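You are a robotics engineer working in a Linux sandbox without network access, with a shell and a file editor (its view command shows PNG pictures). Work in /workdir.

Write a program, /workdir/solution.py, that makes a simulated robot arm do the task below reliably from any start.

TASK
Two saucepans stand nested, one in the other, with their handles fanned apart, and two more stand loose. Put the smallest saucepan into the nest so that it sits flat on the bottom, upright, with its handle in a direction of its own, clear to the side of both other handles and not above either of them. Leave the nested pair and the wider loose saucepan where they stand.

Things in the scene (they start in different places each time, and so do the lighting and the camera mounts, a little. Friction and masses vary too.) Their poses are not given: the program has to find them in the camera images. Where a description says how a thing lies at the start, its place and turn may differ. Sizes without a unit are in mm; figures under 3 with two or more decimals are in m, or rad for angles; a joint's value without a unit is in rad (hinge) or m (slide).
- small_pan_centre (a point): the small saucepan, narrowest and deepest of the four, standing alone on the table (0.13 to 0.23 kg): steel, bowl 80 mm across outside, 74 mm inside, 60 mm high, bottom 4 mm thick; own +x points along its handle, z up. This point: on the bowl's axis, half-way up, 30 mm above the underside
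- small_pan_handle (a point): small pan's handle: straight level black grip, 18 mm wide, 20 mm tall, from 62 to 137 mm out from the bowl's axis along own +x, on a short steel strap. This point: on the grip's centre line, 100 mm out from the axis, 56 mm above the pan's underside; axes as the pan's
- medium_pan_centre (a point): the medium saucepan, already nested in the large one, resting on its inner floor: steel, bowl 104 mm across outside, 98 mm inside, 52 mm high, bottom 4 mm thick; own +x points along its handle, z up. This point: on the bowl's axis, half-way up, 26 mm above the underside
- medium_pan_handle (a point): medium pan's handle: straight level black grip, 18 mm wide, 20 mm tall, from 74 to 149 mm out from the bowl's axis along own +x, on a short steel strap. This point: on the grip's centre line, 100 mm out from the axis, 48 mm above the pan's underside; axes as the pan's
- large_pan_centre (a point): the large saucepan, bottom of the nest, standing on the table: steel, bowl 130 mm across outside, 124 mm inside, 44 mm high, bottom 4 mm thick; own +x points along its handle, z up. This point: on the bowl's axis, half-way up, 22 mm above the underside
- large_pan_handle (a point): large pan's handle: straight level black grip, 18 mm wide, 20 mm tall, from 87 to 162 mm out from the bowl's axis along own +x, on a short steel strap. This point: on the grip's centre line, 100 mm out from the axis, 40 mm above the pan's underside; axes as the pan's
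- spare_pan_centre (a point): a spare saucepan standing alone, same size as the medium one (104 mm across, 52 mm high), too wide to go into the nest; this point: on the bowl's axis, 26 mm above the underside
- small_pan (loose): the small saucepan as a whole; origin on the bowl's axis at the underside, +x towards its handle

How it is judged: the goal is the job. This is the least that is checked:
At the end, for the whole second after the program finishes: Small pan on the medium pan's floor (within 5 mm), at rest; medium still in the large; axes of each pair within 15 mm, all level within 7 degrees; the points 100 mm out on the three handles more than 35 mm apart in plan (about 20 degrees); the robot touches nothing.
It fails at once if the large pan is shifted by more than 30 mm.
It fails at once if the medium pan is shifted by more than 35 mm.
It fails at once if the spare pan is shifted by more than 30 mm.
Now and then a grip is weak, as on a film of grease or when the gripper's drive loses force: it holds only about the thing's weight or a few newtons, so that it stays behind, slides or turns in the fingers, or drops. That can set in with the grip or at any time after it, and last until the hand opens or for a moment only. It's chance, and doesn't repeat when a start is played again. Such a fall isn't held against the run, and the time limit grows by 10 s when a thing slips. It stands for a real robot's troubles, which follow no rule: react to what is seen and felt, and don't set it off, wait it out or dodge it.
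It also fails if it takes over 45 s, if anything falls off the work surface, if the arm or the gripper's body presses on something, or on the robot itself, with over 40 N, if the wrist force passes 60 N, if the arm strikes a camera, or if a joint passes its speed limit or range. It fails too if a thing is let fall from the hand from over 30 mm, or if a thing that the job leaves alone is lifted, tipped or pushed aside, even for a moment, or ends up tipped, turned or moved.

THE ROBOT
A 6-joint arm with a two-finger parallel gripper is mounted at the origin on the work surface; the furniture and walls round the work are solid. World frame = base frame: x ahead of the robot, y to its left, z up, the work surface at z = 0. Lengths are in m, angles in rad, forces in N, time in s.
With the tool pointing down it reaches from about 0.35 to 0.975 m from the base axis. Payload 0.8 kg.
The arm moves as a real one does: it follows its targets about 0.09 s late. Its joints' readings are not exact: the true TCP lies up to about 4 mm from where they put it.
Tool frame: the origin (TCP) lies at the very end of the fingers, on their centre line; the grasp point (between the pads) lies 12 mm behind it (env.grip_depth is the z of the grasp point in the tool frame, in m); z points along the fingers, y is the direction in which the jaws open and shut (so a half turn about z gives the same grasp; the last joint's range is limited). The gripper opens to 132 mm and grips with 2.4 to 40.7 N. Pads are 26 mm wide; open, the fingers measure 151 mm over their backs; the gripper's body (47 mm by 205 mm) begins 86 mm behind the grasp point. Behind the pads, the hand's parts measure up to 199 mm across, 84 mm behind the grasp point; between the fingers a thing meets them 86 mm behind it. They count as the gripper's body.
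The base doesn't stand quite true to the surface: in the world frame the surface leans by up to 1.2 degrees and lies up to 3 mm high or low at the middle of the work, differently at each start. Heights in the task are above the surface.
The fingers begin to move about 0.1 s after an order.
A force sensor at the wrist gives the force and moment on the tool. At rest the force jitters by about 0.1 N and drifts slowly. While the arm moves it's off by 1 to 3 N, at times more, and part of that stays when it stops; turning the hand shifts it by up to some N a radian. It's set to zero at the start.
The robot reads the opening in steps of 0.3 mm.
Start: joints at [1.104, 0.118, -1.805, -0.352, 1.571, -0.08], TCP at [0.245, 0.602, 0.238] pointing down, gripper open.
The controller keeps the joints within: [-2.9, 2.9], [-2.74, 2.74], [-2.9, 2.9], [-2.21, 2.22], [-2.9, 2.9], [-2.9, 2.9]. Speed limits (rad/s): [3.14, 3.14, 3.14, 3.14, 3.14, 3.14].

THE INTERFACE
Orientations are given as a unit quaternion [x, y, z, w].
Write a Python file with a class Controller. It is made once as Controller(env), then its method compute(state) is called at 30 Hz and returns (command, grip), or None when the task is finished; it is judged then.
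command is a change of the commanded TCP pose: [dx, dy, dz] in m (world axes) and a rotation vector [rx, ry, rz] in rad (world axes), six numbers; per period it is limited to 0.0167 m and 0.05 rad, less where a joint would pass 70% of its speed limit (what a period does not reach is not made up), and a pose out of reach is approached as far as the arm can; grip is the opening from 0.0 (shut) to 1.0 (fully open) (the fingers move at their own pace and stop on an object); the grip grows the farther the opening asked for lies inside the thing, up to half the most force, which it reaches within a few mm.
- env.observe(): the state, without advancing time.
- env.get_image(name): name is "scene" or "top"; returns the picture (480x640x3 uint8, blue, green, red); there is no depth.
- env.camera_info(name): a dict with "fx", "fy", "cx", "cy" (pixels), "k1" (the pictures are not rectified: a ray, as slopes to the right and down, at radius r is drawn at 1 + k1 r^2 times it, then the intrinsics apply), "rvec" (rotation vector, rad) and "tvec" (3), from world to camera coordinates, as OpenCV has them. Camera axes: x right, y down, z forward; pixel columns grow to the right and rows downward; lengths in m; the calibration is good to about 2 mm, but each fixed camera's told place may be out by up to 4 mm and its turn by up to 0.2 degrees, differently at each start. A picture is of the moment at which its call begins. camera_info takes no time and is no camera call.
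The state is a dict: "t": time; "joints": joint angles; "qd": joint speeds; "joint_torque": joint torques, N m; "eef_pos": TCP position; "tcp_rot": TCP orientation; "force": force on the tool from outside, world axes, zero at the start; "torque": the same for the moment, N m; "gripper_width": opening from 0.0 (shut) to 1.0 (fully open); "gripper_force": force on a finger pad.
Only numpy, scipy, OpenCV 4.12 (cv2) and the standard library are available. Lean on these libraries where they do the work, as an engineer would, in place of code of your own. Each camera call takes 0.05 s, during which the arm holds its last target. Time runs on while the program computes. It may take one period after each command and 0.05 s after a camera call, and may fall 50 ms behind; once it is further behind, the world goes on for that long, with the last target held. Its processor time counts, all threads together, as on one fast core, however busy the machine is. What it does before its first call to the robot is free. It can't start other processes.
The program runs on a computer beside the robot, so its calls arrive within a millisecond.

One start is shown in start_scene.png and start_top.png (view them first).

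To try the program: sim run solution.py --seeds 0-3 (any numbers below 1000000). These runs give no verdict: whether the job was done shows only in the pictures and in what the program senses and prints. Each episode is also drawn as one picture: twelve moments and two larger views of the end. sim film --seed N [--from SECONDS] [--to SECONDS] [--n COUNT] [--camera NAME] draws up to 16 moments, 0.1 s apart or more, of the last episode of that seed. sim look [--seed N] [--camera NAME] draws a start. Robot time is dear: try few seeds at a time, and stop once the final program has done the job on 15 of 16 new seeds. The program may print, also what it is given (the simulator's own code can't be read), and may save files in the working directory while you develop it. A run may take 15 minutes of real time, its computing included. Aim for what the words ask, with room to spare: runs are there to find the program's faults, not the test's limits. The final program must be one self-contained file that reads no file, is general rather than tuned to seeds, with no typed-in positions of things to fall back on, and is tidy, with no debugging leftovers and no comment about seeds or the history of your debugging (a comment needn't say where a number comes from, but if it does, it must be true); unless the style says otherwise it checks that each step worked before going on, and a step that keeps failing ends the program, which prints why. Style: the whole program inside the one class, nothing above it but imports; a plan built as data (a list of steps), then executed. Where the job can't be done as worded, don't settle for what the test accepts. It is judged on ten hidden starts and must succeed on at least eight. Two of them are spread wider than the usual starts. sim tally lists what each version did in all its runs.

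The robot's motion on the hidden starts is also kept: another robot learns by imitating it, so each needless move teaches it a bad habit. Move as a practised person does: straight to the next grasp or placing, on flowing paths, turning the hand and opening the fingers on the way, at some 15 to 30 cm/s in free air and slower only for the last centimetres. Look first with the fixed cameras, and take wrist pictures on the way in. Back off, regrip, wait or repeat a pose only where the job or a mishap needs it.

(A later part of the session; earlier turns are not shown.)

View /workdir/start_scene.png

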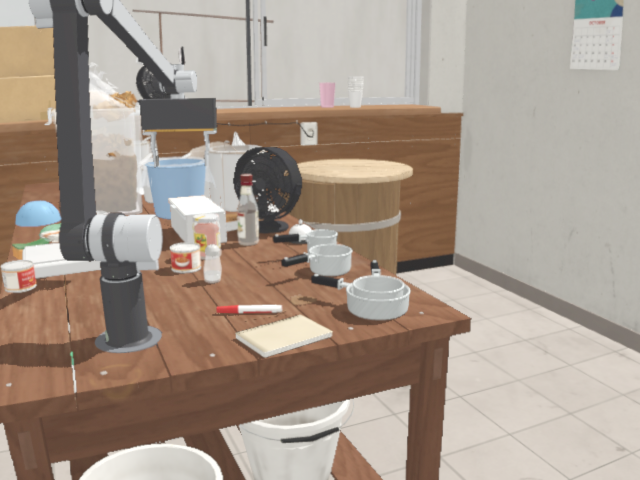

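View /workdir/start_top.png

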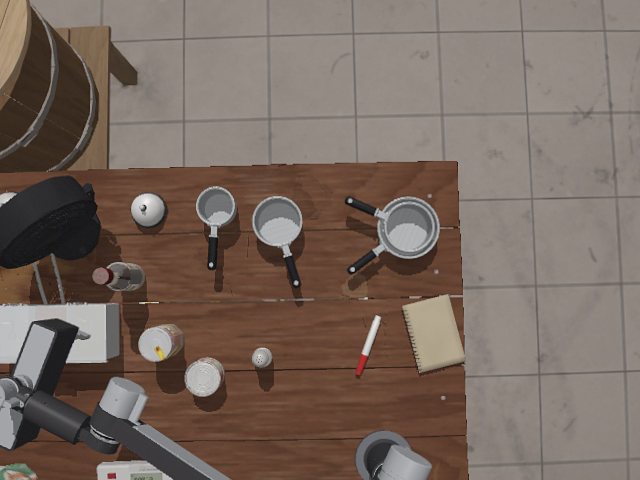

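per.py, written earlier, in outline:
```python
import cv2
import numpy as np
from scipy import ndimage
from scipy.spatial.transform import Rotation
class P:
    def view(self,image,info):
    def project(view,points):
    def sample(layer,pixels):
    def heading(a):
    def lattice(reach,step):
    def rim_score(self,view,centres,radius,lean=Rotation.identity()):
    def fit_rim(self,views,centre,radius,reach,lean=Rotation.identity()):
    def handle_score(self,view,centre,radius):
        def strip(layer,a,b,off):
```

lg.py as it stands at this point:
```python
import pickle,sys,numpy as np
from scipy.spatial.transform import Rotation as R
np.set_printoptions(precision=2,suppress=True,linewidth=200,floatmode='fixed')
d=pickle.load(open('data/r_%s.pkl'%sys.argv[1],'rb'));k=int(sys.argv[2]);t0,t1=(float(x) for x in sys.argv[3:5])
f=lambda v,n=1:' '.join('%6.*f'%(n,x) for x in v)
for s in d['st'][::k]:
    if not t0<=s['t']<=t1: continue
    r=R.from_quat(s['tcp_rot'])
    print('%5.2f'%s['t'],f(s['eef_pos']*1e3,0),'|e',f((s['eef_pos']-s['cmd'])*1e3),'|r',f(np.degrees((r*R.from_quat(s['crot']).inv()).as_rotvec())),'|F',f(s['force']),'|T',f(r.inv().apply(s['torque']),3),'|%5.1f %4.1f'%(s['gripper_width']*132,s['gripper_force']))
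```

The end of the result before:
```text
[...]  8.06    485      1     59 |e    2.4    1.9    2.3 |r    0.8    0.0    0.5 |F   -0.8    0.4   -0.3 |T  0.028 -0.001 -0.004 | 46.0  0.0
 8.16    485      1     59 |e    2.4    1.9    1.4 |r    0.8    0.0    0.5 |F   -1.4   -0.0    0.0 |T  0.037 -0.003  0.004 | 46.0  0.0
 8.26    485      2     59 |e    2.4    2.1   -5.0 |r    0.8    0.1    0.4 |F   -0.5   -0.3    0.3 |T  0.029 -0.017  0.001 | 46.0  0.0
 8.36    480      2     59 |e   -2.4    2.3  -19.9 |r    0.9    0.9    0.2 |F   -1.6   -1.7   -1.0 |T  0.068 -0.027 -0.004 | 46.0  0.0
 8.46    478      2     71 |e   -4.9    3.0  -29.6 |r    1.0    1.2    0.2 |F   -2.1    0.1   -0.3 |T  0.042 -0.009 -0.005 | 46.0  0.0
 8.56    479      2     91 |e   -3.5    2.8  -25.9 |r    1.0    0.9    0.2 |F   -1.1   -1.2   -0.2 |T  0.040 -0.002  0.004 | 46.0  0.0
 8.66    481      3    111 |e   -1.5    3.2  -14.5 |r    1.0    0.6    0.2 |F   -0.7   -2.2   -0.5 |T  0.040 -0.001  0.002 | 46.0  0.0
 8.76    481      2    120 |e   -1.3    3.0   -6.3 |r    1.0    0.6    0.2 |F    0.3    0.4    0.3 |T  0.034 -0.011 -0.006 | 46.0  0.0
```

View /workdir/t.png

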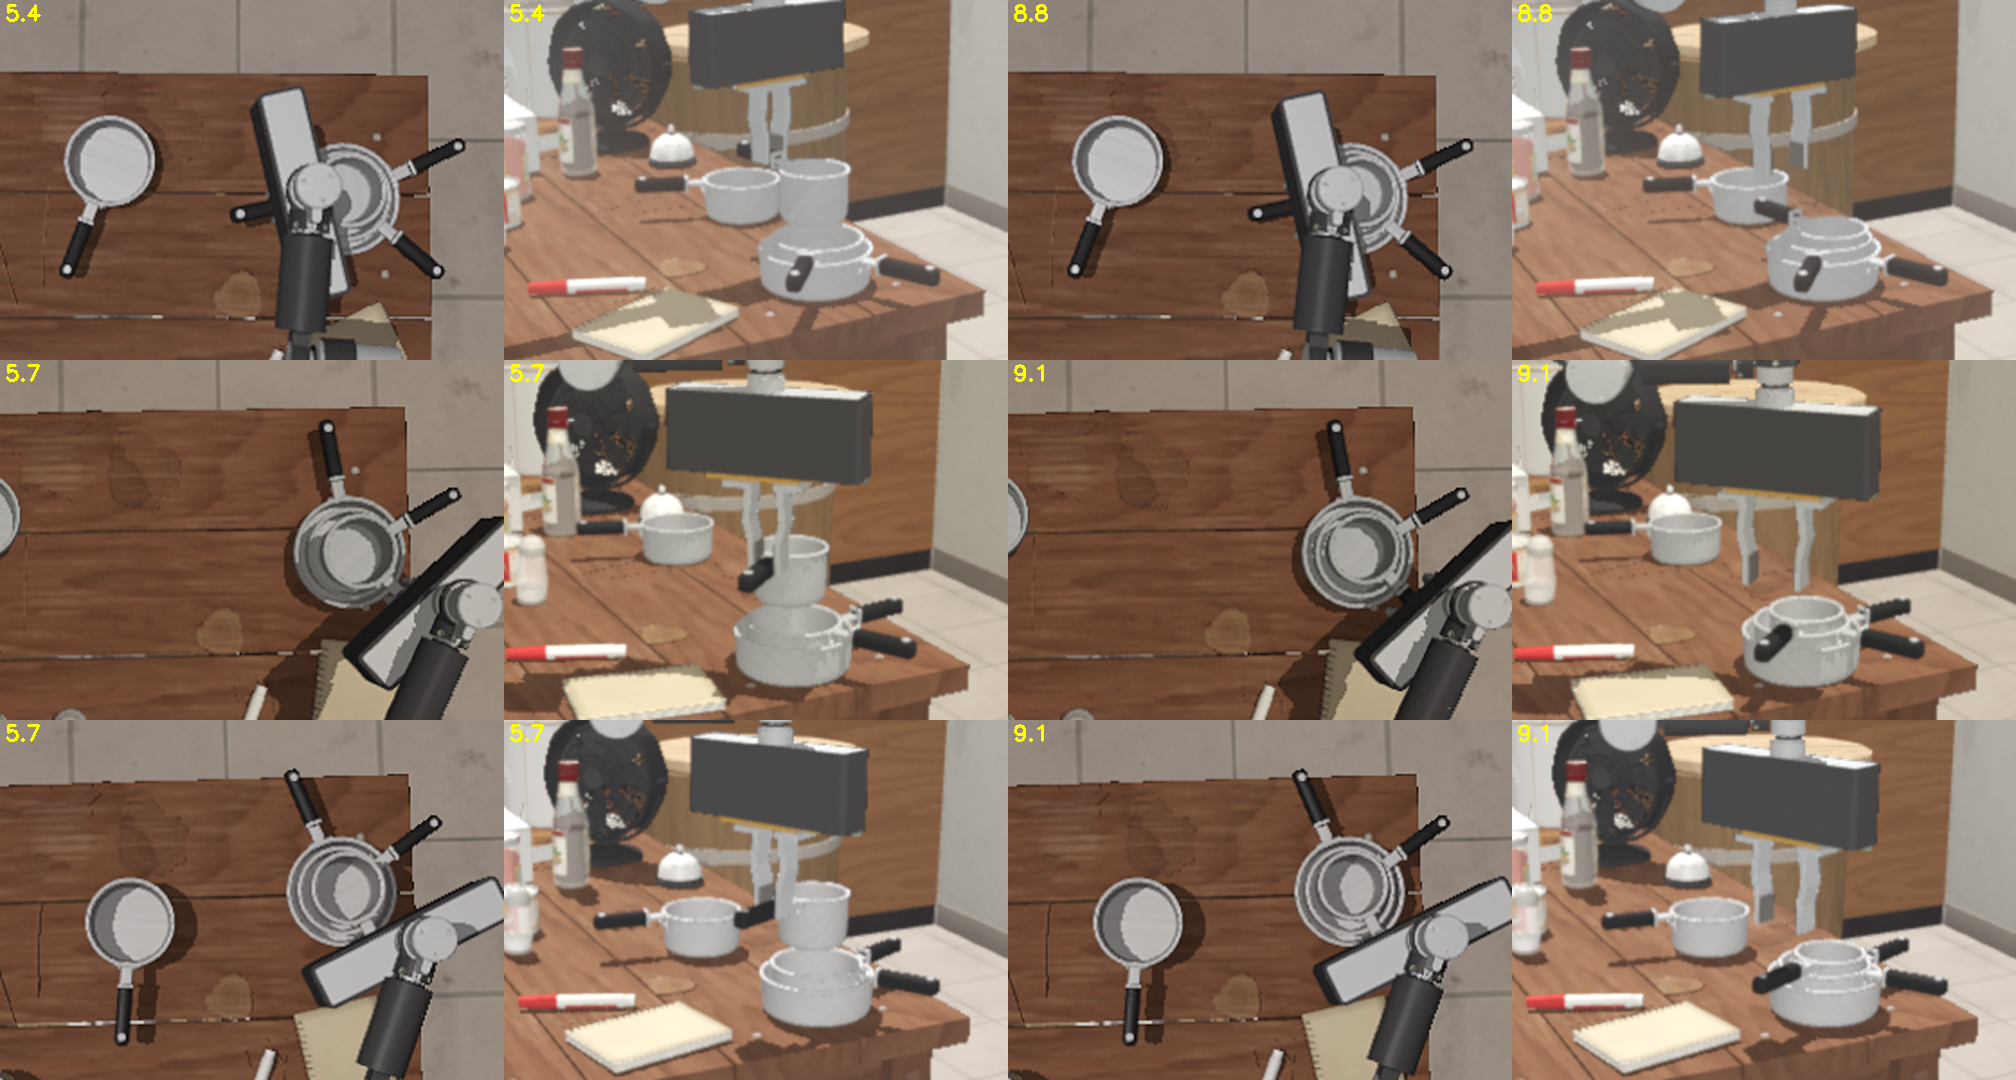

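```bash
cd /workdir; cat > tb.py <<'E'
from per import *
import pickle,glob,time
p=P()
def cr(im):
    l=np.log(im.astype(np.float32)+20); c=cv2.blur(l[...,0]+l[...,2]-2*l[...,1],(3,3)); return c-np.median(c[::8,::8])
for f in sorted(glob.glob('data/c_*')):
    d=pickle.load(open(f,'rb'));pts=(np.array([.45,.4,.19])+p.lattice((.2,.2,.06),.005)).reshape(81,-1,3)
    s=[p.sample(cr(d[n][0]),p.project(p.view(*d[n]),pts)) for n in('top','scene')]
    m=np.minimum(*s);i=np.unravel_index(m.argmax(),m.shape);far=np.linalg.norm((pts-pts[i])[...,:2],axis=-1)>.04
    print(pts[i],s[0][i],s[1][i],m[far].max())
print([ (round(float(cr(cv2.imread(f'looks/top_{i}.png'))[250:295,80:135].max()),2)) for i in range(10,46)])
print([ (round(float(np.percentile(cr(cv2.imread(f'looks/top_{i}.png'))[170:300,150:440],99.9)),2)) for i in range(10,46)])
E
python3 tb.py; python3 lg.py 8525744595 2 2.2 6
```

```text
[0.41 0.54 0.18] 0.7546786 0.74805146 0.16110331
[0.41  0.535 0.19 ] 0.5885099 0.3802471 0.13256526
[0.41  0.535 0.185] 0.5792593 0.81404126 0.14374511
[0.41, 0.68, 0.72, 0.38, 0.74, 0.3, 0.69, 0.38, 0.69, 0.33, 0.82, 0.32, 0.63, 0.61, 0.54, 0.4, 0.62, 0.78, 0.72, 0.69, 0.56, 0.73, 0.61, 0.83, 0.34, 0.27, 0.43, 0.65, 0.42, 0.71, 0.39, 0.62, 0.34, 0.8, 0.8, 0.77]
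[0.13, 0.13, 0.12, 0.12, 0.13, 0.12, 0.12, 0.17, 0.13, 0.13, 0.13, 0.13, 0.12, 0.14, 0.11, 0.14, 0.13, 0.13, 0.11, 0.13, 0.13, 0.15, 0.11, 0.11, 0.14, 0.14, 0.12, 0.12, 0.12, 0.11, 0.12, 0.13, 0.12, 0.16, 0.14, 0.13]
 2.23    415    143    214 |e   -5.4   34.3   19.0 |r    0.7   -1.4    1.2 |F    2.3    1.0   -1.0 |T -0.004 -0.064 -0.008 | 46.0  0.0
 2.29    422    126    211 |e   -4.6   33.4   22.0 |r    0.6   -1.5    1.1 |F    1.3    0.4    1.2 |T -0.009 -0.051 -0.008 | 46.0  0.0
 2.36    429    108    206 |e   -4.2   31.5   25.4 |r    0.4   -1.6    1.1 |F   -0.7    0.1    0.5 |T -0.006 -0.065 -0.001 | 46.0  0.0
 2.42    435     91    199 |e   -2.2   26.4   32.4 |r    0.2   -1.6    0.8 |F   -1.0   -1.5    0.1 |T -0.018 -0.075 -0.007 | 46.0  0.0
 2.49    442     76    191 |e    4.0   12.0   42.3 |r    0.2   -1.8   -0.0 |F    0.5    0.4    0.4 |T -0.031 -0.061 -0.012 | 46.0  0.0
 2.56    446     60    177 |e    8.7   -3.5   46.8 |r   -0.5   -2.0   -1.3 |F    0.8   -2.6   -1.5 |T -0.298 -0.184 -0.000 | 46.0  0.0
 2.62    445     67    157 |e    7.5    3.1   45.8 |r    1.2   -1.6   -1.1 |F   -0.1    2.1    1.7 |T  0.146  0.048 -0.010 | 46.0  0.0
 2.69    444     66    137 |e    6.2    2.0   44.5 |r   -0.2   -1.5   -0.5 |F   -0.9   -3.0    0.5 |T -0.172 -0.222 -0.007 | 46.0  0.0
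 2.76    445     70    119 |e    7.0    6.8   43.5 |r    1.1   -1.5   -0.4 |F   -1.3    0.4    2.4 |T  0.086  0.054  0.002 | 46.0  0.0
 2.83    445     66    101 |e    7.2    2.8   39.5 |r    0.3   -1.5   -0.5 |F   -0.8   -0.9    0.5 |T -0.002 -0.058  0.006 | 46.0  0.0
 2.89    444     66     84 |e    6.7    2.8   32.5 |r    0.8   -1.3   -0.7 |F   -1.3    0.8   -0.7 |T  0.017 -0.053  0.000 | 46.0  0.0
 2.96    444     63     71 |e    6.5   -0.9   25.3 |r    0.1   -1.3   -0.8 |F   -2.3   -1.8   -1.0 |T -0.079 -0.127 -0.001 | 46.0  0.0
 3.02    444     64     63 |e    6.7    0.3   18.8 |r    0.7   -1.3   -1.0 |F   -0.2   -1.3   -1.0 |T -0.013 -0.039 -0.001 | 46.0  0.0
 3.09    444     63     58 |e    6.9   -1.0   14.6 |r    0.2   -1.3   -0.9 |F   -1.0   -0.6   -1.7 |T -0.043 -0.092 -0.002 | 46.0  0.0
 3.16    445     64     56 |e    7.8    0.5   13.0 |r    0.6   -1.4   -0.9 |F   -0.1   -0.4   -0.7 |T -0.005 -0.051 -0.001 | 46.0  0.0
 3.23    446     64     56 |e    8.5    0.7   12.6 |r    0.5   -1.5   -0.8 |F    0.1   -0.3   -0.6 |T -0.019 -0.045 -0.002 | 46.0  0.0
 3.29    446     65     55 |e    8.2    1.3   11.8 |r    0.6   -1.5   -0.8 |F   -0.1    0.0   -1.0 |T -0.010 -0.058 -0.003 | 39.1  0.0
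 3.36    445     66     55 |e    7.8    2.5   11.2 |r    0.7   -1.4   -0.7 |F   -1.3   -0.3   -0.7 |T -0.004 -0.063 -0.002 | 27.0  0.0
 3.42    446     67     55 |e    8.0    3.0   11.1 |r    0.6   -1.4   -0.6 |F   -0.1   -0.4    0.6 |T  0.029 -0.142  0.002 | 17.7 20.3
 3.49    446     67     55 |e    8.2    3.3   11.0 |r    0.6   -1.4   -0.5 |F   -0.8   -0.9    0.7 |T  0.001 -0.169 -0.000 | 17.7 20.3
 3.56    446     67     54 |e    8.4    3.5   11.0 |r    0.6   -1.4   -0.5 |F   -0.9   -1.0    1.2 |T -0.001 -0.188 -0.014 | 17.7 20.3
 3.62    446     68     54 |e    8.4    4.1   10.9 |r    0.7   -1.4   -0.7 |F   -0.6   -1.0    1.0 |T -0.024 -0.169 -0.005 | 17.7 20.3
 3.69    446     68     54 |e    8.4    4.5   10.9 |r    0.7   -1.5   -0.8 |F   -0.8   -1.2    1.2 |T -0.075 -0.151  0.009 | 17.7 20.3
 3.76    446     68     54 |e    8.5    4.8   10.9 |r    0.7   -1.5   -0.7 |F   -0.3   -1.0    1.1 |T -0.106 -0.136  0.014 | 17.7 20.3
 3.83    446     69     54 |e    8.5    5.1   10.9 |r    0.7   -1.5   -0.7 |F   -0.5   -0.9    1.1 |T -0.107 -0.132  0.011 | 17.7 20.3
 3.89    446     69     54 |e    8.5    5.3   10.9 |r    0.7   -1.5   -0.7 |F   -0.6   -1.0    1.4 |T -0.119 -0.142  0.016 | 17.7 20.3
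 3.96    446     69     54 |e    8.5    5.5   10.7 |r    0.8   -1.5   -0.7 |F   -0.7   -0.9    1.3 |T -0.129 -0.141  0.014 | 17.7 20.3
 4.03    446     69     54 |e    8.5    5.6    8.8 |r    0.8   -1.5   -0.7 |F   -0.7   -1.0    1.4 |T -0.150 -0.129  0.013 | 17.7 20.3
 4.09    446     69     54 |e    8.4    5.8    3.5 |r    0.8   -1.4   -0.6 |F    0.1   -0.8    1.1 |T -0.217 -0.020  0.020 | 17.7 20.3
 4.16    444     70     55 |e    6.0    6.6   -5.5 |r    1.0   -1.0   -0.5 |F    1.0   -0.2    0.2 |T -0.218  0.091  0.008 | 17.7 20.3
 4.22    438     70     56 |e    0.8    6.8  -17.2 |r    1.1   -0.2   -0.5 |F    0.3   -0.8   -3.4 |T -0.027 -0.077  0.003 | 17.7 20.3
 4.29    433     69     62 |e   -4.4    5.7  -28.5 |r    0.8    0.5   -0.5 |F   -0.7   -0.6   -3.5 |T -0.003 -0.284 -0.001 | 17.7 20.3
 4.36    432     70     74 |e   -5.4    6.3  -34.4 |r    0.9    0.7   -0.4 |F    0.7   -1.0   -1.5 |T  0.018 -0.234  0.001 | 17.7 20.3
 4.42    434     70     93 |e   -2.6   12.3  -32.0 |r    0.9    0.4   -0.3 |F   -0.4   -1.9   -0.9 |T -0.041 -0.153 -0.001 | 17.7 20.3
 4.49    436     70    112 |e    1.2   30.1  -18.0 |r    0.9    0.0   -0.2 |F   -0.3    1.1   -0.5 |T -0.051 -0.131  0.025 | 17.7 20.3
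 4.56    437     71    127 |e    4.1   49.3   -5.6 |r    2.4   -0.5    0.7 |F    0.4    2.7    1.2 |T  0.228  0.002  0.000 | 17.7 20.3
 4.62    436     54    133 |e    4.7   51.1   -2.0 |r    2.2   -0.5    0.9 |F    3.2    1.8   -0.7 |T  0.069 -0.040  0.004 | 17.7 20.3
 4.69    433     26    134 |e    3.3   41.4   -2.4 |r    0.3    0.0    0.3 |F    0.5   -4.2   -5.6 |T -0.170 -0.520  0.011 | 17.7 20.3
 4.76    434      7    138 |e    6.9   40.9    1.3 |r    1.1   -0.5    0.4 |F    0.9   -2.3   -2.1 |T -0.069 -0.061 -0.010 | 17.7 20.3
 4.83    434    -10    142 |e    8.8   42.5    4.1 |r    1.0   -0.8   -0.1 |F    0.7    0.3   -1.8 |T -0.175 -0.026  0.075 | 17.7 20.3
 4.89    431    -26    140 |e    7.3   45.1    2.5 |r    1.4   -0.5    0.8 |F   -0.3   -0.2   -3.8 |T  0.061 -0.129  0.001 | 17.7 20.3
 4.96    429    -44    141 |e    7.1   45.3    2.6 |r    0.9   -0.3    0.8 |F   -2.5   -2.6   -2.7 |T -0.069 -0.313  0.008 | 17.7 20.3
 5.03    428    -60    141 |e    8.3   48.0    4.1 |r    1.6   -0.7    0.7 |F   -0.2   -0.8   -1.4 |T -0.017 -0.051 -0.001 | 17.7 20.3
 5.09    424    -79    140 |e    6.1   44.6    3.9 |r    1.1   -0.4    0.8 |F   -1.1    0.1   -1.3 |T -0.066 -0.184 -0.004 | 17.7 20.3
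 5.16    420    -97    137 |e    3.2   39.5    3.0 |r    1.4   -0.1    0.3 |F   -1.2   -2.0   -2.0 |T  0.007 -0.186 -0.004 | 17.7 20.3
 5.22    417   -116    135 |e    1.2   29.5    4.1 |r    1.3   -0.0    0.2 |F   -0.4    0.9   -2.2 |T -0.026 -0.205 -0.009 | 17.7 20.3
 5.29    416   -130    134 |e    0.2   18.6    6.0 |r    0.7    0.1   -0.4 |F   -1.7   -3.5   -2.4 |T -0.253 -0.462  0.081 | 17.7 20.3
 5.36    417   -133    131 |e    1.6   16.1    5.1 |r    1.5   -0.4   -0.1 |F   -0.0   -1.0   -2.2 |T -0.031 -0.070 -0.001 | 17.7 20.3
 5.42    417   -138    129 |e    1.0   11.1    3.4 |r    1.2   -0.3   -0.0 |F   -1.0   -1.5   -3.8 |T -0.059 -0.286  0.002 | 17.7 20.3
 5.49    418   -139    130 |e    2.4    9.8    3.9 |r    1.2   -0.5   -0.3 |F   -0.6   -0.7   -2.7 |T -0.057 -0.240  0.015 | 17.7 20.3
 5.56    421   -139    132 |e    5.3   10.1    6.3 |r    1.3   -1.0    0.1 |F    1.1   -0.2   -1.8 |T -0.015 -0.108 -0.001 | 17.7 20.3
 5.62    422   -140    134 |e    6.5    8.9    8.1 |r    1.0   -1.1    0.2 |F   -1.1   -0.2   -2.1 |T -0.057 -0.206  0.007 | 17.7 20.3
 5.69    423   -140    135 |e    7.1    8.9    8.7 |r    1.1   -1.2    0.1 |F   -0.8   -0.3   -2.6 |T  0.004 -0.152 -0.008 | 17.7 20.3
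 5.97    423   -142    136 |e    7.4    6.8    9.8 |r    1.0   -1.3   -0.2 |F   -1.1   -0.3   -2.4 |T -0.013 -0.182 -0.008 | 17.7 20.3
```

```bash
cd /workdir; cat > solution.py <<'E'
from collections import Counter, deque

import cv2
import numpy as np
from scipy import ndimage
from scipy.interpolate import BSpline
from scipy.spatial.distance import cdist
from scipy.spatial.transform import Rotation


class Controller:
    """Takes the small saucepan by its handle and stands it in the nest.

    A pan's pose is the centre of its rim and a rotation with +x along the handle.
    """

    # Radius and height of the bright line that each pan's rim shows.
    SMALL = (0.0395, 0.059)
    MEDIUM = (0.0515, 0.055)
    LARGE = (0.0645, 0.043)
    SPARE = (0.0515, 0.051)
    RIM_STEP = 0.012        # a nested pan's rim above that of the pan it stands in
    GRASP_DROP = 0.004      # the grasp point below the rim
    HOVER = 0.080           # the pan above its seat while it is lined up

    START = (0.245, 0.602, 0.238)
    START_YAW = 1.184
    PERIOD = 1 / 30
    SPEED, ACCEL, TURN_RATE = 0.28, 0.6, 1.2
    JAW_SPAN, JAW_READY, HANDLE_WIDTH = 0.132, 0.046, 0.018
    WRIST_RANGE = 2.6
    UP = np.array([0.0, 0.0, 1.0])

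    def __init__(self, env):
        cv2.setNumThreads(1)
        self.env = env
        self.state = None
        self.recent = deque(maxlen=9)
        self.pos = np.array(self.START)
        self.rot = Rotation.from_euler("xz", [np.pi, self.START_YAW])
        self.velocity = np.zeros(3)
        self.grip = 1.0
        self.camera_shift = {"top": np.zeros(3), "scene": np.zeros(3)}
        self.commands = self.execute(self.build_plan())

    def compute(self, state):
        self.state = state
        self.recent.append(state)
        return next(self.commands, None)

    # ---------------------------------------------------------------- plan

    def build_plan(self):
        """Each step comes with the steps that mend its failure before the pan is taken anew."""
        return [
            (self.survey, []),
            (self.reach, [self.stand_back]),
            (self.grasp, [self.let_go, self.stand_back]),
            (self.carry, [self.put_back]),
            (self.line_up, [self.put_back]),
            (self.lower, [self.put_back]),
            (self.let_go, []),
            (self.withdraw, [self.stand_back]),
        ]

    def execute(self, plan):
        for step, _ in plan:
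            fault = yield from step()
            if fault:
                print(self.state["t"], step.__name__, fault)
                yield from self.hold(.5)
                self.look()
                return

    # ---------------------------------------------------------------- steps

    def survey(self):
        top, scene = views = self.look()
        large = self.find_rim(top, self.LARGE)
        small = self.find_rim(top, self.SMALL)
        if large is None or small is None:
            yield from self.hold(0.2)
            return "the nest or the small pan is not in sight"
        spare = self.find_rim(top, self.SPARE, away_from=large)
        medium, _ = self.fit_rim([top], large + self.RIM_STEP * self.UP, self.MEDIUM, (0.012, 0.012, 0))
        first = self.find_handle(top, large, self.LARGE)
        second = self.find_handle(top, medium, self.MEDIUM, other=first)
        bearing = self.find_handle(top, small, self.SMALL)
        self.nest_handles = np.array([first, second])
        self.spare_outline = self.outline(spare, self.find_handle(top, spare, self.SPARE), self.SPARE)

        seen, _ = self.fit_rim([scene], medium, self.MEDIUM, (0.018, 0, 0.018))
        half_gap = (seen - medium) * (0.5, 0, 0)
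        self.camera_shift["top"] -= half_gap
        self.camera_shift["scene"] += half_gap
        self.nest, s1 = self.fit_rim(views, seen - half_gap, self.MEDIUM, (0.006, 0.006, 0.006))
        small, s2 = self.fit_rim(views, small + half_gap, self.SMALL, (0.006, 0.006, 0.018))
        self.pan = small, Rotation.from_euler("z", bearing)
        self.bottle = self.find_bottle(views, small)
        np.set_printoptions(precision=4, suppress=True)
        print(half_gap[0], self.nest, s1, small, s2, np.degrees([bearing, first, second]), self.bottle)

    def reach(self):
        pos, rot = self.choose_grasp()
        self.grip = self.JAW_READY / self.JAW_SPAN
        above = np.r_[pos[:2], self.pos[2]]
        yield from self.glide([0.25 * above + 0.75 * self.pos, above, pos + 0.04 * self.UP, pos], rot)

    def grasp(self):
        self.grip = 0.0
        for _ in range(30):
            yield from self.hold(self.PERIOD)
            if min(s["gripper_force"] for s in list(self.recent)[-3:]) > 1:
                break
        if not self.holding():
            return "the fingers did not close on the handle"

    def carry(self):
        pos, rot = self.hand_pose(self.nest + (self.RIM_STEP + self.HOVER) * self.UP, self.seat_rot)
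        top = pos[2] + 0.03
        yield from self.glide([self.pos + 0.02 * self.UP, np.r_[self.pos[:2], top], np.r_[pos[:2], top], pos], rot)

    def line_up(self):
        yield from self.hold(0.13)
        pitch = self.locate_held()
        if pitch is None or abs(pitch) > np.radians(5):
            return "the pan has turned in the fingers"

    def lower(self):
        pos, rot = self.hand_pose(self.nest + self.RIM_STEP * self.UP, self.seat_rot)
        yield from self.glide([pos + 0.072 * self.UP, pos + 0.05 * self.UP, pos + 0.004 * self.UP], rot, 0.12)
        free = np.mean([s["force"][2] for s in self.recent])
        for _ in range(24):
            yield self.command(self.pos - 0.0006 * self.UP, self.rot)
            if self.state["force"][2] - free > 3:
                break
        print("down", self.pos - pos, self.state["eef_pos"] - pos)

    def let_go(self):
        self.grip = self.JAW_READY / self.JAW_SPAN
        yield from self.hold(0.2)

    def withdraw(self):
        yield from self.glide([self.pos + 0.07 * self.UP], self.rot)
        c, s = self.fit_rim(self.look(), self.nest + self.RIM_STEP * self.UP, self.SMALL, (0.012, 0.012, 0.012))
        print("END", c - self.nest, s)

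    def put_back(self): pass
    def stand_back(self): pass

    # ---------------------------------------------------------------- choices

    def choose_grasp(self):
        centre, pan_rot = self.pan
        options = []
        for out, tilt in [(0.079, 0), (0.079, 15), (0.079, -15), (0.079, 30), (0.079, -30), (0.105, 30)]:
            point = np.array([out, 0, -self.GRASP_DROP])
            rot = Rotation.from_euler("xy", [180, tilt], degrees=True)
            room = self.room_to_bottle(centre + pan_rot.apply(point), pan_rot * rot)
            options.append((min(room, 0.04), point, rot))
        _, self.pivot, rot = max(options, key=lambda option: option[0])
        offset = self.pivot - rot.apply(self.env.grip_depth * self.UP)
        pos = centre + pan_rot.apply(offset)

        turns = np.radians(np.arange(-170, 171, 5))
        bearings = pan_rot.as_euler("ZYX")[0] + turns
        places = self.nest + self.pivot[0] * self.heading(bearings)
        seat_cost = abs(turns) + [self.seat_cost(bearing) for bearing in bearings]
        options = []
        for hand in (rot, rot * Rotation.from_euler("z", np.pi)):
            swing = (pan_rot * hand * self.rot.inv()).as_euler("ZYX")[0]
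            wrist = self.state["joints"][5] - swing - self.azimuth(self.pos)
            extreme = np.maximum(abs(wrist + self.azimuth(pos)), abs(wrist - turns + self.azimuth(places)))
            cost = 0.7 * abs(swing) + seat_cost + 1000 * (extreme > self.WRIST_RANGE)
            options.append((cost.min(), hand, bearings[cost.argmin()]))
        _, hand, bearing = min(options, key=lambda option: option[0])
        self.hold_on_pan = offset, hand
        self.seat_rot = Rotation.from_euler("z", bearing)
        print("seat", np.degrees(bearing) % 360, "tilt", rot.as_euler("xyz", degrees=True)[1])
        return self.hand_pose(*self.pan)

    def room_to_bottle(self, grasp, rot):
        if self.bottle is None:
            return np.inf
        body = rot.inv().apply(self.bottle - np.outer(np.linspace(-0.02, 0.08, 11), self.UP) - grasp) + 0.126 * self.UP
        return np.linalg.norm((abs(body) - (0.024, 0.103, 0.042)).clip(0), axis=1).min()

    def seat_cost(self, bearing):
        out, side = self.heading(bearing), self.heading(bearing + np.pi / 2)
        hand = self.nest + self.pivot[0] * out
        apart = abs(self.wrap(bearing - self.nest_handles)).min()
        parts = np.array([hand + 0.025 * side, hand - 0.025 * side, self.nest + 0.11 * out, self.nest + 0.135 * out])
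        room = cdist(parts[:, :2], self.spare_outline[:, :2]).min()
        sight = (self.nest + 0.23 * (self.top_eye - self.nest))[:2]
        forearm = np.outer(np.linspace(0.5, 1, 40), hand[:2])
        view = np.linalg.norm(forearm - sight, axis=1).min()
        shortfalls = np.array([1.2 - apart, 0.8 - apart, 0.035 - room, 0.37 - np.hypot(*hand[:2]), 0.04 - view])
        return shortfalls.clip(0) @ (3, 50, 500, 500, 120)

    def hand_pose(self, centre, pan_rot):
        offset, rot = self.hold_on_pan
        return centre + pan_rot.apply(offset), pan_rot * rot

    # ---------------------------------------------------------------- motion

    def command(self, pos, rot):
        change = np.r_[pos - self.pos, (rot * self.rot.inv()).as_rotvec()]
        self.pos, self.rot, self.velocity = pos, rot, change[:3] / self.PERIOD
        return change, self.grip

    def hold(self, seconds):
        for _ in range(round(seconds / self.PERIOD)):
            yield self.command(self.pos, self.rot)

    def glide(self, points, rot, speed=SPEED):
        points = np.vstack([self.pos, *points])
        degree = min(2, len(points) - 1)
        knots = np.pad(np.linspace(0, 1, len(points) - degree + 1), degree, "edge")
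        path = BSpline(knots, points, degree)(np.linspace(0, 1, 201))
        steps = np.diff(path, axis=0)
        lengths = np.linalg.norm(steps, axis=1) + 1e-7
        across = np.r_[0, np.cumsum(np.linalg.norm(steps[:, :2], axis=1) + 1e-7)]
        share = (1 - np.cos(np.pi * across / across[-1])) / 2
        start, turn = self.rot, (rot * self.rot.inv()).as_rotvec()

        bend = np.linalg.norm(np.gradient(steps / lengths[:, None], axis=0), axis=1) / lengths
        twist = np.linalg.norm(turn) * np.diff(share) / lengths
        limit = 1 / np.maximum(np.maximum(bend / self.ACCEL, (twist / self.TURN_RATE) ** 2), speed ** -2)
        gain = 2 * self.ACCEL * np.r_[0, np.cumsum(lengths)]
        limit = np.r_[0, limit[1:], 0]
        speeding = gain + np.minimum.accumulate(limit - gain)
        slowing = np.minimum.accumulate((limit + gain)[::-1])[::-1] - gain
        pace = np.sqrt(np.minimum(speeding, slowing).clip(0))
        times = np.r_[0, np.cumsum(2 * lengths / (pace[1:] + pace[:-1]))]

        ticks = np.arange(-1, times[-1] / self.PERIOD + 3) * self.PERIOD
        track = np.column_stack([np.interp(ticks, times, column) for column in (*path.T, share)])
        for row in ndimage.uniform_filter1d(track, 5, axis=0, mode="nearest"):
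            yield self.command(row[:3], Rotation.from_rotvec(row[3] * turn) * start)

    def holding(self):
        return abs(self.state["gripper_width"] * self.JAW_SPAN - self.HANDLE_WIDTH) < 0.006

    # ---------------------------------------------------------------- vision

    def look(self):
        views = []
        for name, contrast in (("top", 0.3), ("scene", 0.12)):
            light = cv2.log(self.env.get_image(name).astype(np.float32) + 20)
            blue, green, red = cv2.split(light)
            info = self.env.camera_info(name)
            steel = (blue + green) / 2
            views.append(dict(info, rot=Rotation.from_rotvec(info["rvec"]).as_matrix(), shift=self.camera_shift[name],
                              contrast=contrast, steel=steel, wood=2 * red - steel, crimson=red + blue - 2 * green))
        self.top_eye = -views[0]["rot"].T @ views[0]["tvec"]
        return views

    @staticmethod
    def project(view, points):
        x, y, z = np.moveaxis((points + view["shift"]) @ view["rot"].T + view["tvec"], -1, 0)
        scale = (1 + view["k1"] * (x * x + y * y) / (z * z)) / z
        return np.stack([view["fx"] * x * scale + view["cx"], view["fy"] * y * scale + view["cy"]], -1).astype(np.float32)

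    @staticmethod
    def sample(layer, pixels):
        return cv2.remap(layer, pixels, None, cv2.INTER_LINEAR, borderMode=cv2.BORDER_REPLICATE)

    def rim_score(self, view, centres, ring):
        middle = centres[len(centres) // 2]
        oval = self.project(view, middle + ring) - self.project(view, middle)
        along = np.roll(oval, 1, 0) - np.roll(oval, -1, 0)
        across = along[:, ::-1] * np.float32([2, -2]) / np.linalg.norm(along, axis=1, keepdims=True)
        pixels = self.project(view, centres)[:, None] + oval
        on, left, right = (self.sample(view["steel"], pixels + side * across) for side in (0, 1, -1))
        return np.tanh((on - np.maximum(left, right)) / view["contrast"]).clip(-0.2).mean(1)

    def fit_rim(self, views, centre, pan, reach, rot=Rotation.identity()):
        ring = rot.apply(pan[0] * self.heading(np.radians(np.arange(0, 360, 7.5))))
        for step in (0.003, 0.001):
            centres = centre + self.lattice(reach, step).reshape(-1, 3)
            scores = np.array([self.rim_score(view, centres, ring) for view in views])
            best = scores.sum(0).argmax()
            centre, reach = centres[best], np.minimum(reach, 0.002)
        return centre, scores[:, best]

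    def find_rim(self, top, pan, away_from=None):
        radius, height = pan
        step = 0.002
        plane = (0.5, 0.15, height) + self.lattice((0.3, 0.52, 0), step)[:, :, 0]
        plan = self.sample(top["steel"], self.project(top, plane))
        lines = np.tanh(cv2.morphologyEx(plan, cv2.MORPH_TOPHAT, cv2.getStructuringElement(cv2.MORPH_ELLIPSE, (5, 5))) / 0.2)
        off = (np.linalg.norm(self.lattice((radius + 0.01, radius + 0.01, 0), step)[:, :, 0], axis=-1) - radius) / step
        kernel = sum(weight * np.exp(-(off - at) ** 2 / 1.5) for at, weight in ((0, 1), (3, -0.6), (-3, -0.4)))
        votes = cv2.filter2D(lines, -1, kernel)
        peaks = votes == cv2.dilate(votes, np.ones((15, 15)))
        guesses = plane[peaks][np.argsort(-votes[peaks])]
        if away_from is not None:
            guesses = guesses[np.linalg.norm(guesses - away_from, axis=1) > 0.08]
        fits = [self.fit_rim([top], guess, pan, (0.003, 0.003, 0)) for guess in guesses[:5]]
        centre, score = max(fits, key=lambda fit: fit[1][0])
        return centre if score[0] > 0.3 else None

    def find_handle(self, top, centre, pan, other=None):
        bearings = np.radians(np.arange(360.0))
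        out, side = self.heading(bearings)[:, None], self.heading(bearings + np.pi / 2)[:, None]

        def strip(layer, near, far, aside=0.0):
            points = centre + out * (pan[0] + np.linspace(near, far, 12))[:, None] + aside * side
            return self.sample(top[layer], self.project(top, points))

        grip = np.maximum(strip("wood", 0.03, 0.08, 0.005), strip("wood", 0.03, 0.08, -0.005))
        edges = np.mean([np.tanh((strip("wood", 0.03, 0.08, aside) - grip) / 0.8) for aside in (0.012, -0.012)], (0, 2))
        strap, rivet = strip("steel", 0.004, 0.018).mean(1), strip("steel", 0.085, 0.097).max(1)
        ends = np.tanh((np.minimum(strap, rivet) - strip("steel", 0.03, 0.08).mean(1)) / 0.4)
        score = ndimage.gaussian_filter1d(edges.clip(0) * ends.clip(0), 1, mode="wrap")
        if other is not None:
            score[abs(self.wrap(bearings - other)) < 0.25] = 0
        return bearings[score.argmax()] if score.max() > 0.15 else None

    def find_bottle(self, views, near):
        points = (*near[:2], 0.19) + self.lattice((0.25, 0.25, 0.03), 0.006)
        points = points.reshape(len(points), -1, 3)
        layers = [cv2.blur(view["crimson"], (3, 3)) - np.median(view["crimson"][::8, ::8]) for view in views]
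        score = np.minimum(*(self.sample(layer, self.project(view, points)) for layer, view in zip(layers, views)))
        return points[score > 0.7 * score.max()].mean(0) if score.max() > 0.22 else None

    def locate_held(self):
        pos, hand = np.array(self.state["eef_pos"]), Rotation.from_quat(self.state["tcp_rot"])
        views = self.look()
        grasp = pos + hand.apply(self.env.grip_depth * self.UP)
        fits = []
        for pitch in np.radians(np.r_[-4:8:2, 8:85:4]):
            rot = hand * self.hold_on_pan[1].inv() * Rotation.from_euler("y", -pitch)
            centre, score = self.fit_rim(views, grasp - rot.apply(self.pivot), self.SMALL, (0.012,) * 3, rot)
            fits.append((score.sum(), pitch, centre, rot, score))
        score, pitch, centre, rot, sc = max(fits, key=lambda fit: fit[0])
        print("held", np.degrees(pitch), sc, centre - grasp + rot.apply(self.pivot), np.round([f[0] for f in fits], 2))
        if score < 0.45:
            return None
        self.hold_on_pan = rot.inv().apply(pos - centre), rot.inv() * hand
        return pitch

    # ---------------------------------------------------------------- geometry

    def outline(self, centre, bearing, pan):
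        bowl = self.lattice((pan[0], pan[0], 0), 0.005).reshape(-1, 3)
        bowl = bowl[np.linalg.norm(bowl, axis=1) < pan[0]]
        return centre + np.vstack([bowl, np.outer(pan[0] + np.linspace(0, 0.1, 11), self.heading(bearing))])

    @staticmethod
    def lattice(reach, step):
        axes = [step * np.arange(-round(half / step), round(half / step) + 1) for half in reach]
        return np.stack(np.meshgrid(*axes, indexing="ij"), -1)

    @staticmethod
    def heading(angle):
        return np.stack([np.cos(angle), np.sin(angle), np.zeros_like(angle)], -1)

    @staticmethod
    def azimuth(point):
        return np.arctan2(point[..., 1], point[..., 0])

    @staticmethod
    def wrap(angle):
        return (angle + np.pi) % (2 * np.pi) - np.pi
E
cat solution.py wrap.txt > dev.py; sim run dev.py --seeds 20-25
```

```text
seed 20: ran (10.22 s, 0.16 s of it while the program computed)
  peaks (forces smoothed over 0.04 s; joint_speed as a share of its limit): {'wrist_N': 2.94, 'joint_speed': 0.22}
  printed:
    /workdir/data/r_8744853291.pkl
    -0.0010000000000000009 [ 0.545 -0.083  0.063] [0.612  0.3673] [0.477 0.374 0.063] [0.7716 0.169 ] [ 59. 258. 197.] [0.405  0.5347 0.182 ]
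    seat 359.0 tilt 0.0
    held -2.0 [0.3362 0.3012] [ 0.005 -0.005 -0.007] [ 0.5   0.64  0.61  0.52  0.38  0.41  0.42  0.38  0.25  0.24  0.18  0.11
      0.09  0.07  0.02  0.03  0.04 -0.    0.05  0.07  0.12  0.12  0.12  0.15
      0.07  0.13]
    down [ 0.    -0.    -0.005] [ 0.0015 -0.0007 -0.0014]
    END [ 0.002 -0.001  0.012] [0.3163 0.333 ]
seed 21: ran (9.52 s, 0.15 s of it while the program computed)
  peaks (forces smoothed over 0.04 s; joint_speed as a share of its limit): {'wrist_N': 3.25, 'joint_speed': 0.56}
  printed:
    /workdir/data/r_8744837515.pkl
    -0.0010000000000000009 [ 0.477 -0.044  0.066] [0.4533 0.7826] [0.44  0.256 0.07 ] [0.8738 0.8446] [ 65. 277. 352.] [0.25  0.068 0.22 ]
    seat 120.00000000000001 tilt 0.0
    held 0.0 [0.36   0.8229] [ 0.002  0.002 -0.004] [0.94 0.86 1.18 1.01 0.87 0.73 0.67 0.5  0.44 0.34 0.25 0.09 0.04 0.06
     0.06 0.1  0.07 0.06 0.14 0.12 0.16 0.16 0.12 0.11 0.07 0.06]
    down [-0.      0.     -0.0044] [ 0.0025 -0.001  -0.0003]
    END [ 0.004 -0.002  0.012] [0.3847 0.8461]
seed 22: ran (9.94 s, 0.14 s of it while the program computed)
  peaks (forces smoothed over 0.04 s; joint_speed as a share of its limit): {'wrist_N': 2.61, 'joint_speed': 0.64}
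  printed:
    /workdir/data/r_8744862283.pkl
    -0.0005000000000000004 [0.5305 0.01   0.053 ] [0.5556 0.7805] [0.4075 0.236  0.057 ] [0.741  0.7909] [358. 342. 279.] [0.2395 0.059  0.202 ]
    seat 83.00000000000003 tilt 0.0
    held 2.0 [0.2894 0.6953] [-0.004 -0.001 -0.005] [0.6  0.83 0.94 0.98 0.88 0.72 0.61 0.39 0.33 0.26 0.19 0.06 0.   0.03
     0.01 0.03 0.07 0.03 0.05 0.05 0.05 0.02 0.07 0.05 0.05 0.05]
    down [-0.     -0.     -0.0038] [ 0.0016 -0.0007 -0.0005]
    END [ 0.003 -0.001  0.012] [0.4628 0.6183]
seed 23: ran (9.67 s, 0.13 s of it while the program computed)
  peaks (forces smoothed over 0.04 s; joint_speed as a share of its limit): {'wrist_N': 2.98, 'joint_speed': 0.35}
  printed:
    /workdir/data/r_8744844475.pkl
    -0.0020000000000000018 [0.526 0.034 0.062] [0.7915 0.5611] [0.557 0.234 0.065] [0.8486 0.4861] [238. 348. 274.] None
    seat 203.0 tilt 0.0
    held 2.0 [0.6388 0.2843] [-0.     0.001  0.   ] [0.73 0.77 0.85 0.92 0.87 0.75 0.59 0.47 0.4  0.32 0.3  0.18 0.19 0.19
     0.12 0.14 0.17 0.18 0.23 0.23 0.15 0.15 0.22 0.15 0.12 0.11]
    down [ 0.      0.     -0.0038] [ 0.0022 -0.0002 -0.    ]
    END [0.006 0.001 0.012] [0.458  0.3339]
seed 24: ran (8.1 s, 0.17 s of it while the program computed)
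  peaks (forces smoothed over 0.04 s; joint_speed as a share of its limit): {'wrist_N': 3.52, 'joint_speed': 0.54}
  printed:
    /workdir/data/r_8758713804.pkl
    0.0015000000000000013 [ 0.4545 -0.091   0.045 ] [0.5192 0.8891] [0.5215 0.242  0.055 ] [0.5709 0.9234] [ 68. 350. 273.] None
    seat 133.00000000000003 tilt 0.0
    held 20.0 [0.6    0.9146] [-0.     0.001 -0.006] [0.5  0.5  0.49 0.49 0.51 0.51 0.52 0.68 0.95 1.51 1.36 0.97 0.75 0.64
     0.46 0.23 0.11 0.08 0.09 0.15 0.14 0.1  0.12 0.09 0.09 0.1 ]
    6.0333 line_up the pan has turned in the fingers
seed 25: ran (9.89 s, 0.16 s of it while the program computed)
  peaks (forces smoothed over 0.04 s; joint_speed as a share of its limit): {'wrist_N': 3.78, 'joint_speed': 0.31}
  printed:
    /workdir/data/r_8758717679.pkl
    0.0020000000000000018 [ 0.503 -0.049  0.054] [0.7072 0.6193] [0.362 0.364 0.06 ] [0.7679 0.5113] [ 50. 110.  46.] [0.4144 0.5364 0.1843]
    seat 335.0 tilt 0.0
    held 0.0 [0.2502 0.5174] [-0.    -0.001 -0.004] [0.55 0.74 0.77 0.57 0.41 0.39 0.37 0.3  0.26 0.26 0.29 0.26 0.2  0.19
     0.14 0.14 0.05 0.07 0.06 0.11 0.13 0.13 0.17 0.22 0.09 0.12]
    down [ 0.     -0.     -0.0038] [ 0.0017 -0.0007 -0.0001]
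    END [0.003 0.    0.012] [0.7724 0.6575]
seed 20 drawn, picture: /workdir/pics/film_12_20.png
seed 21 drawn, picture: /workdir/pics/film_12_21.png
seed 22 drawn, picture: /workdir/pics/film_12_22.png
seed 23 drawn, picture: /workdir/pics/film_12_23.png
seed 24 drawn, picture: /workdir/pics/film_12_24.png
seed 25 drawn, picture: /workdir/pics/film_12_25.png
6 run
```

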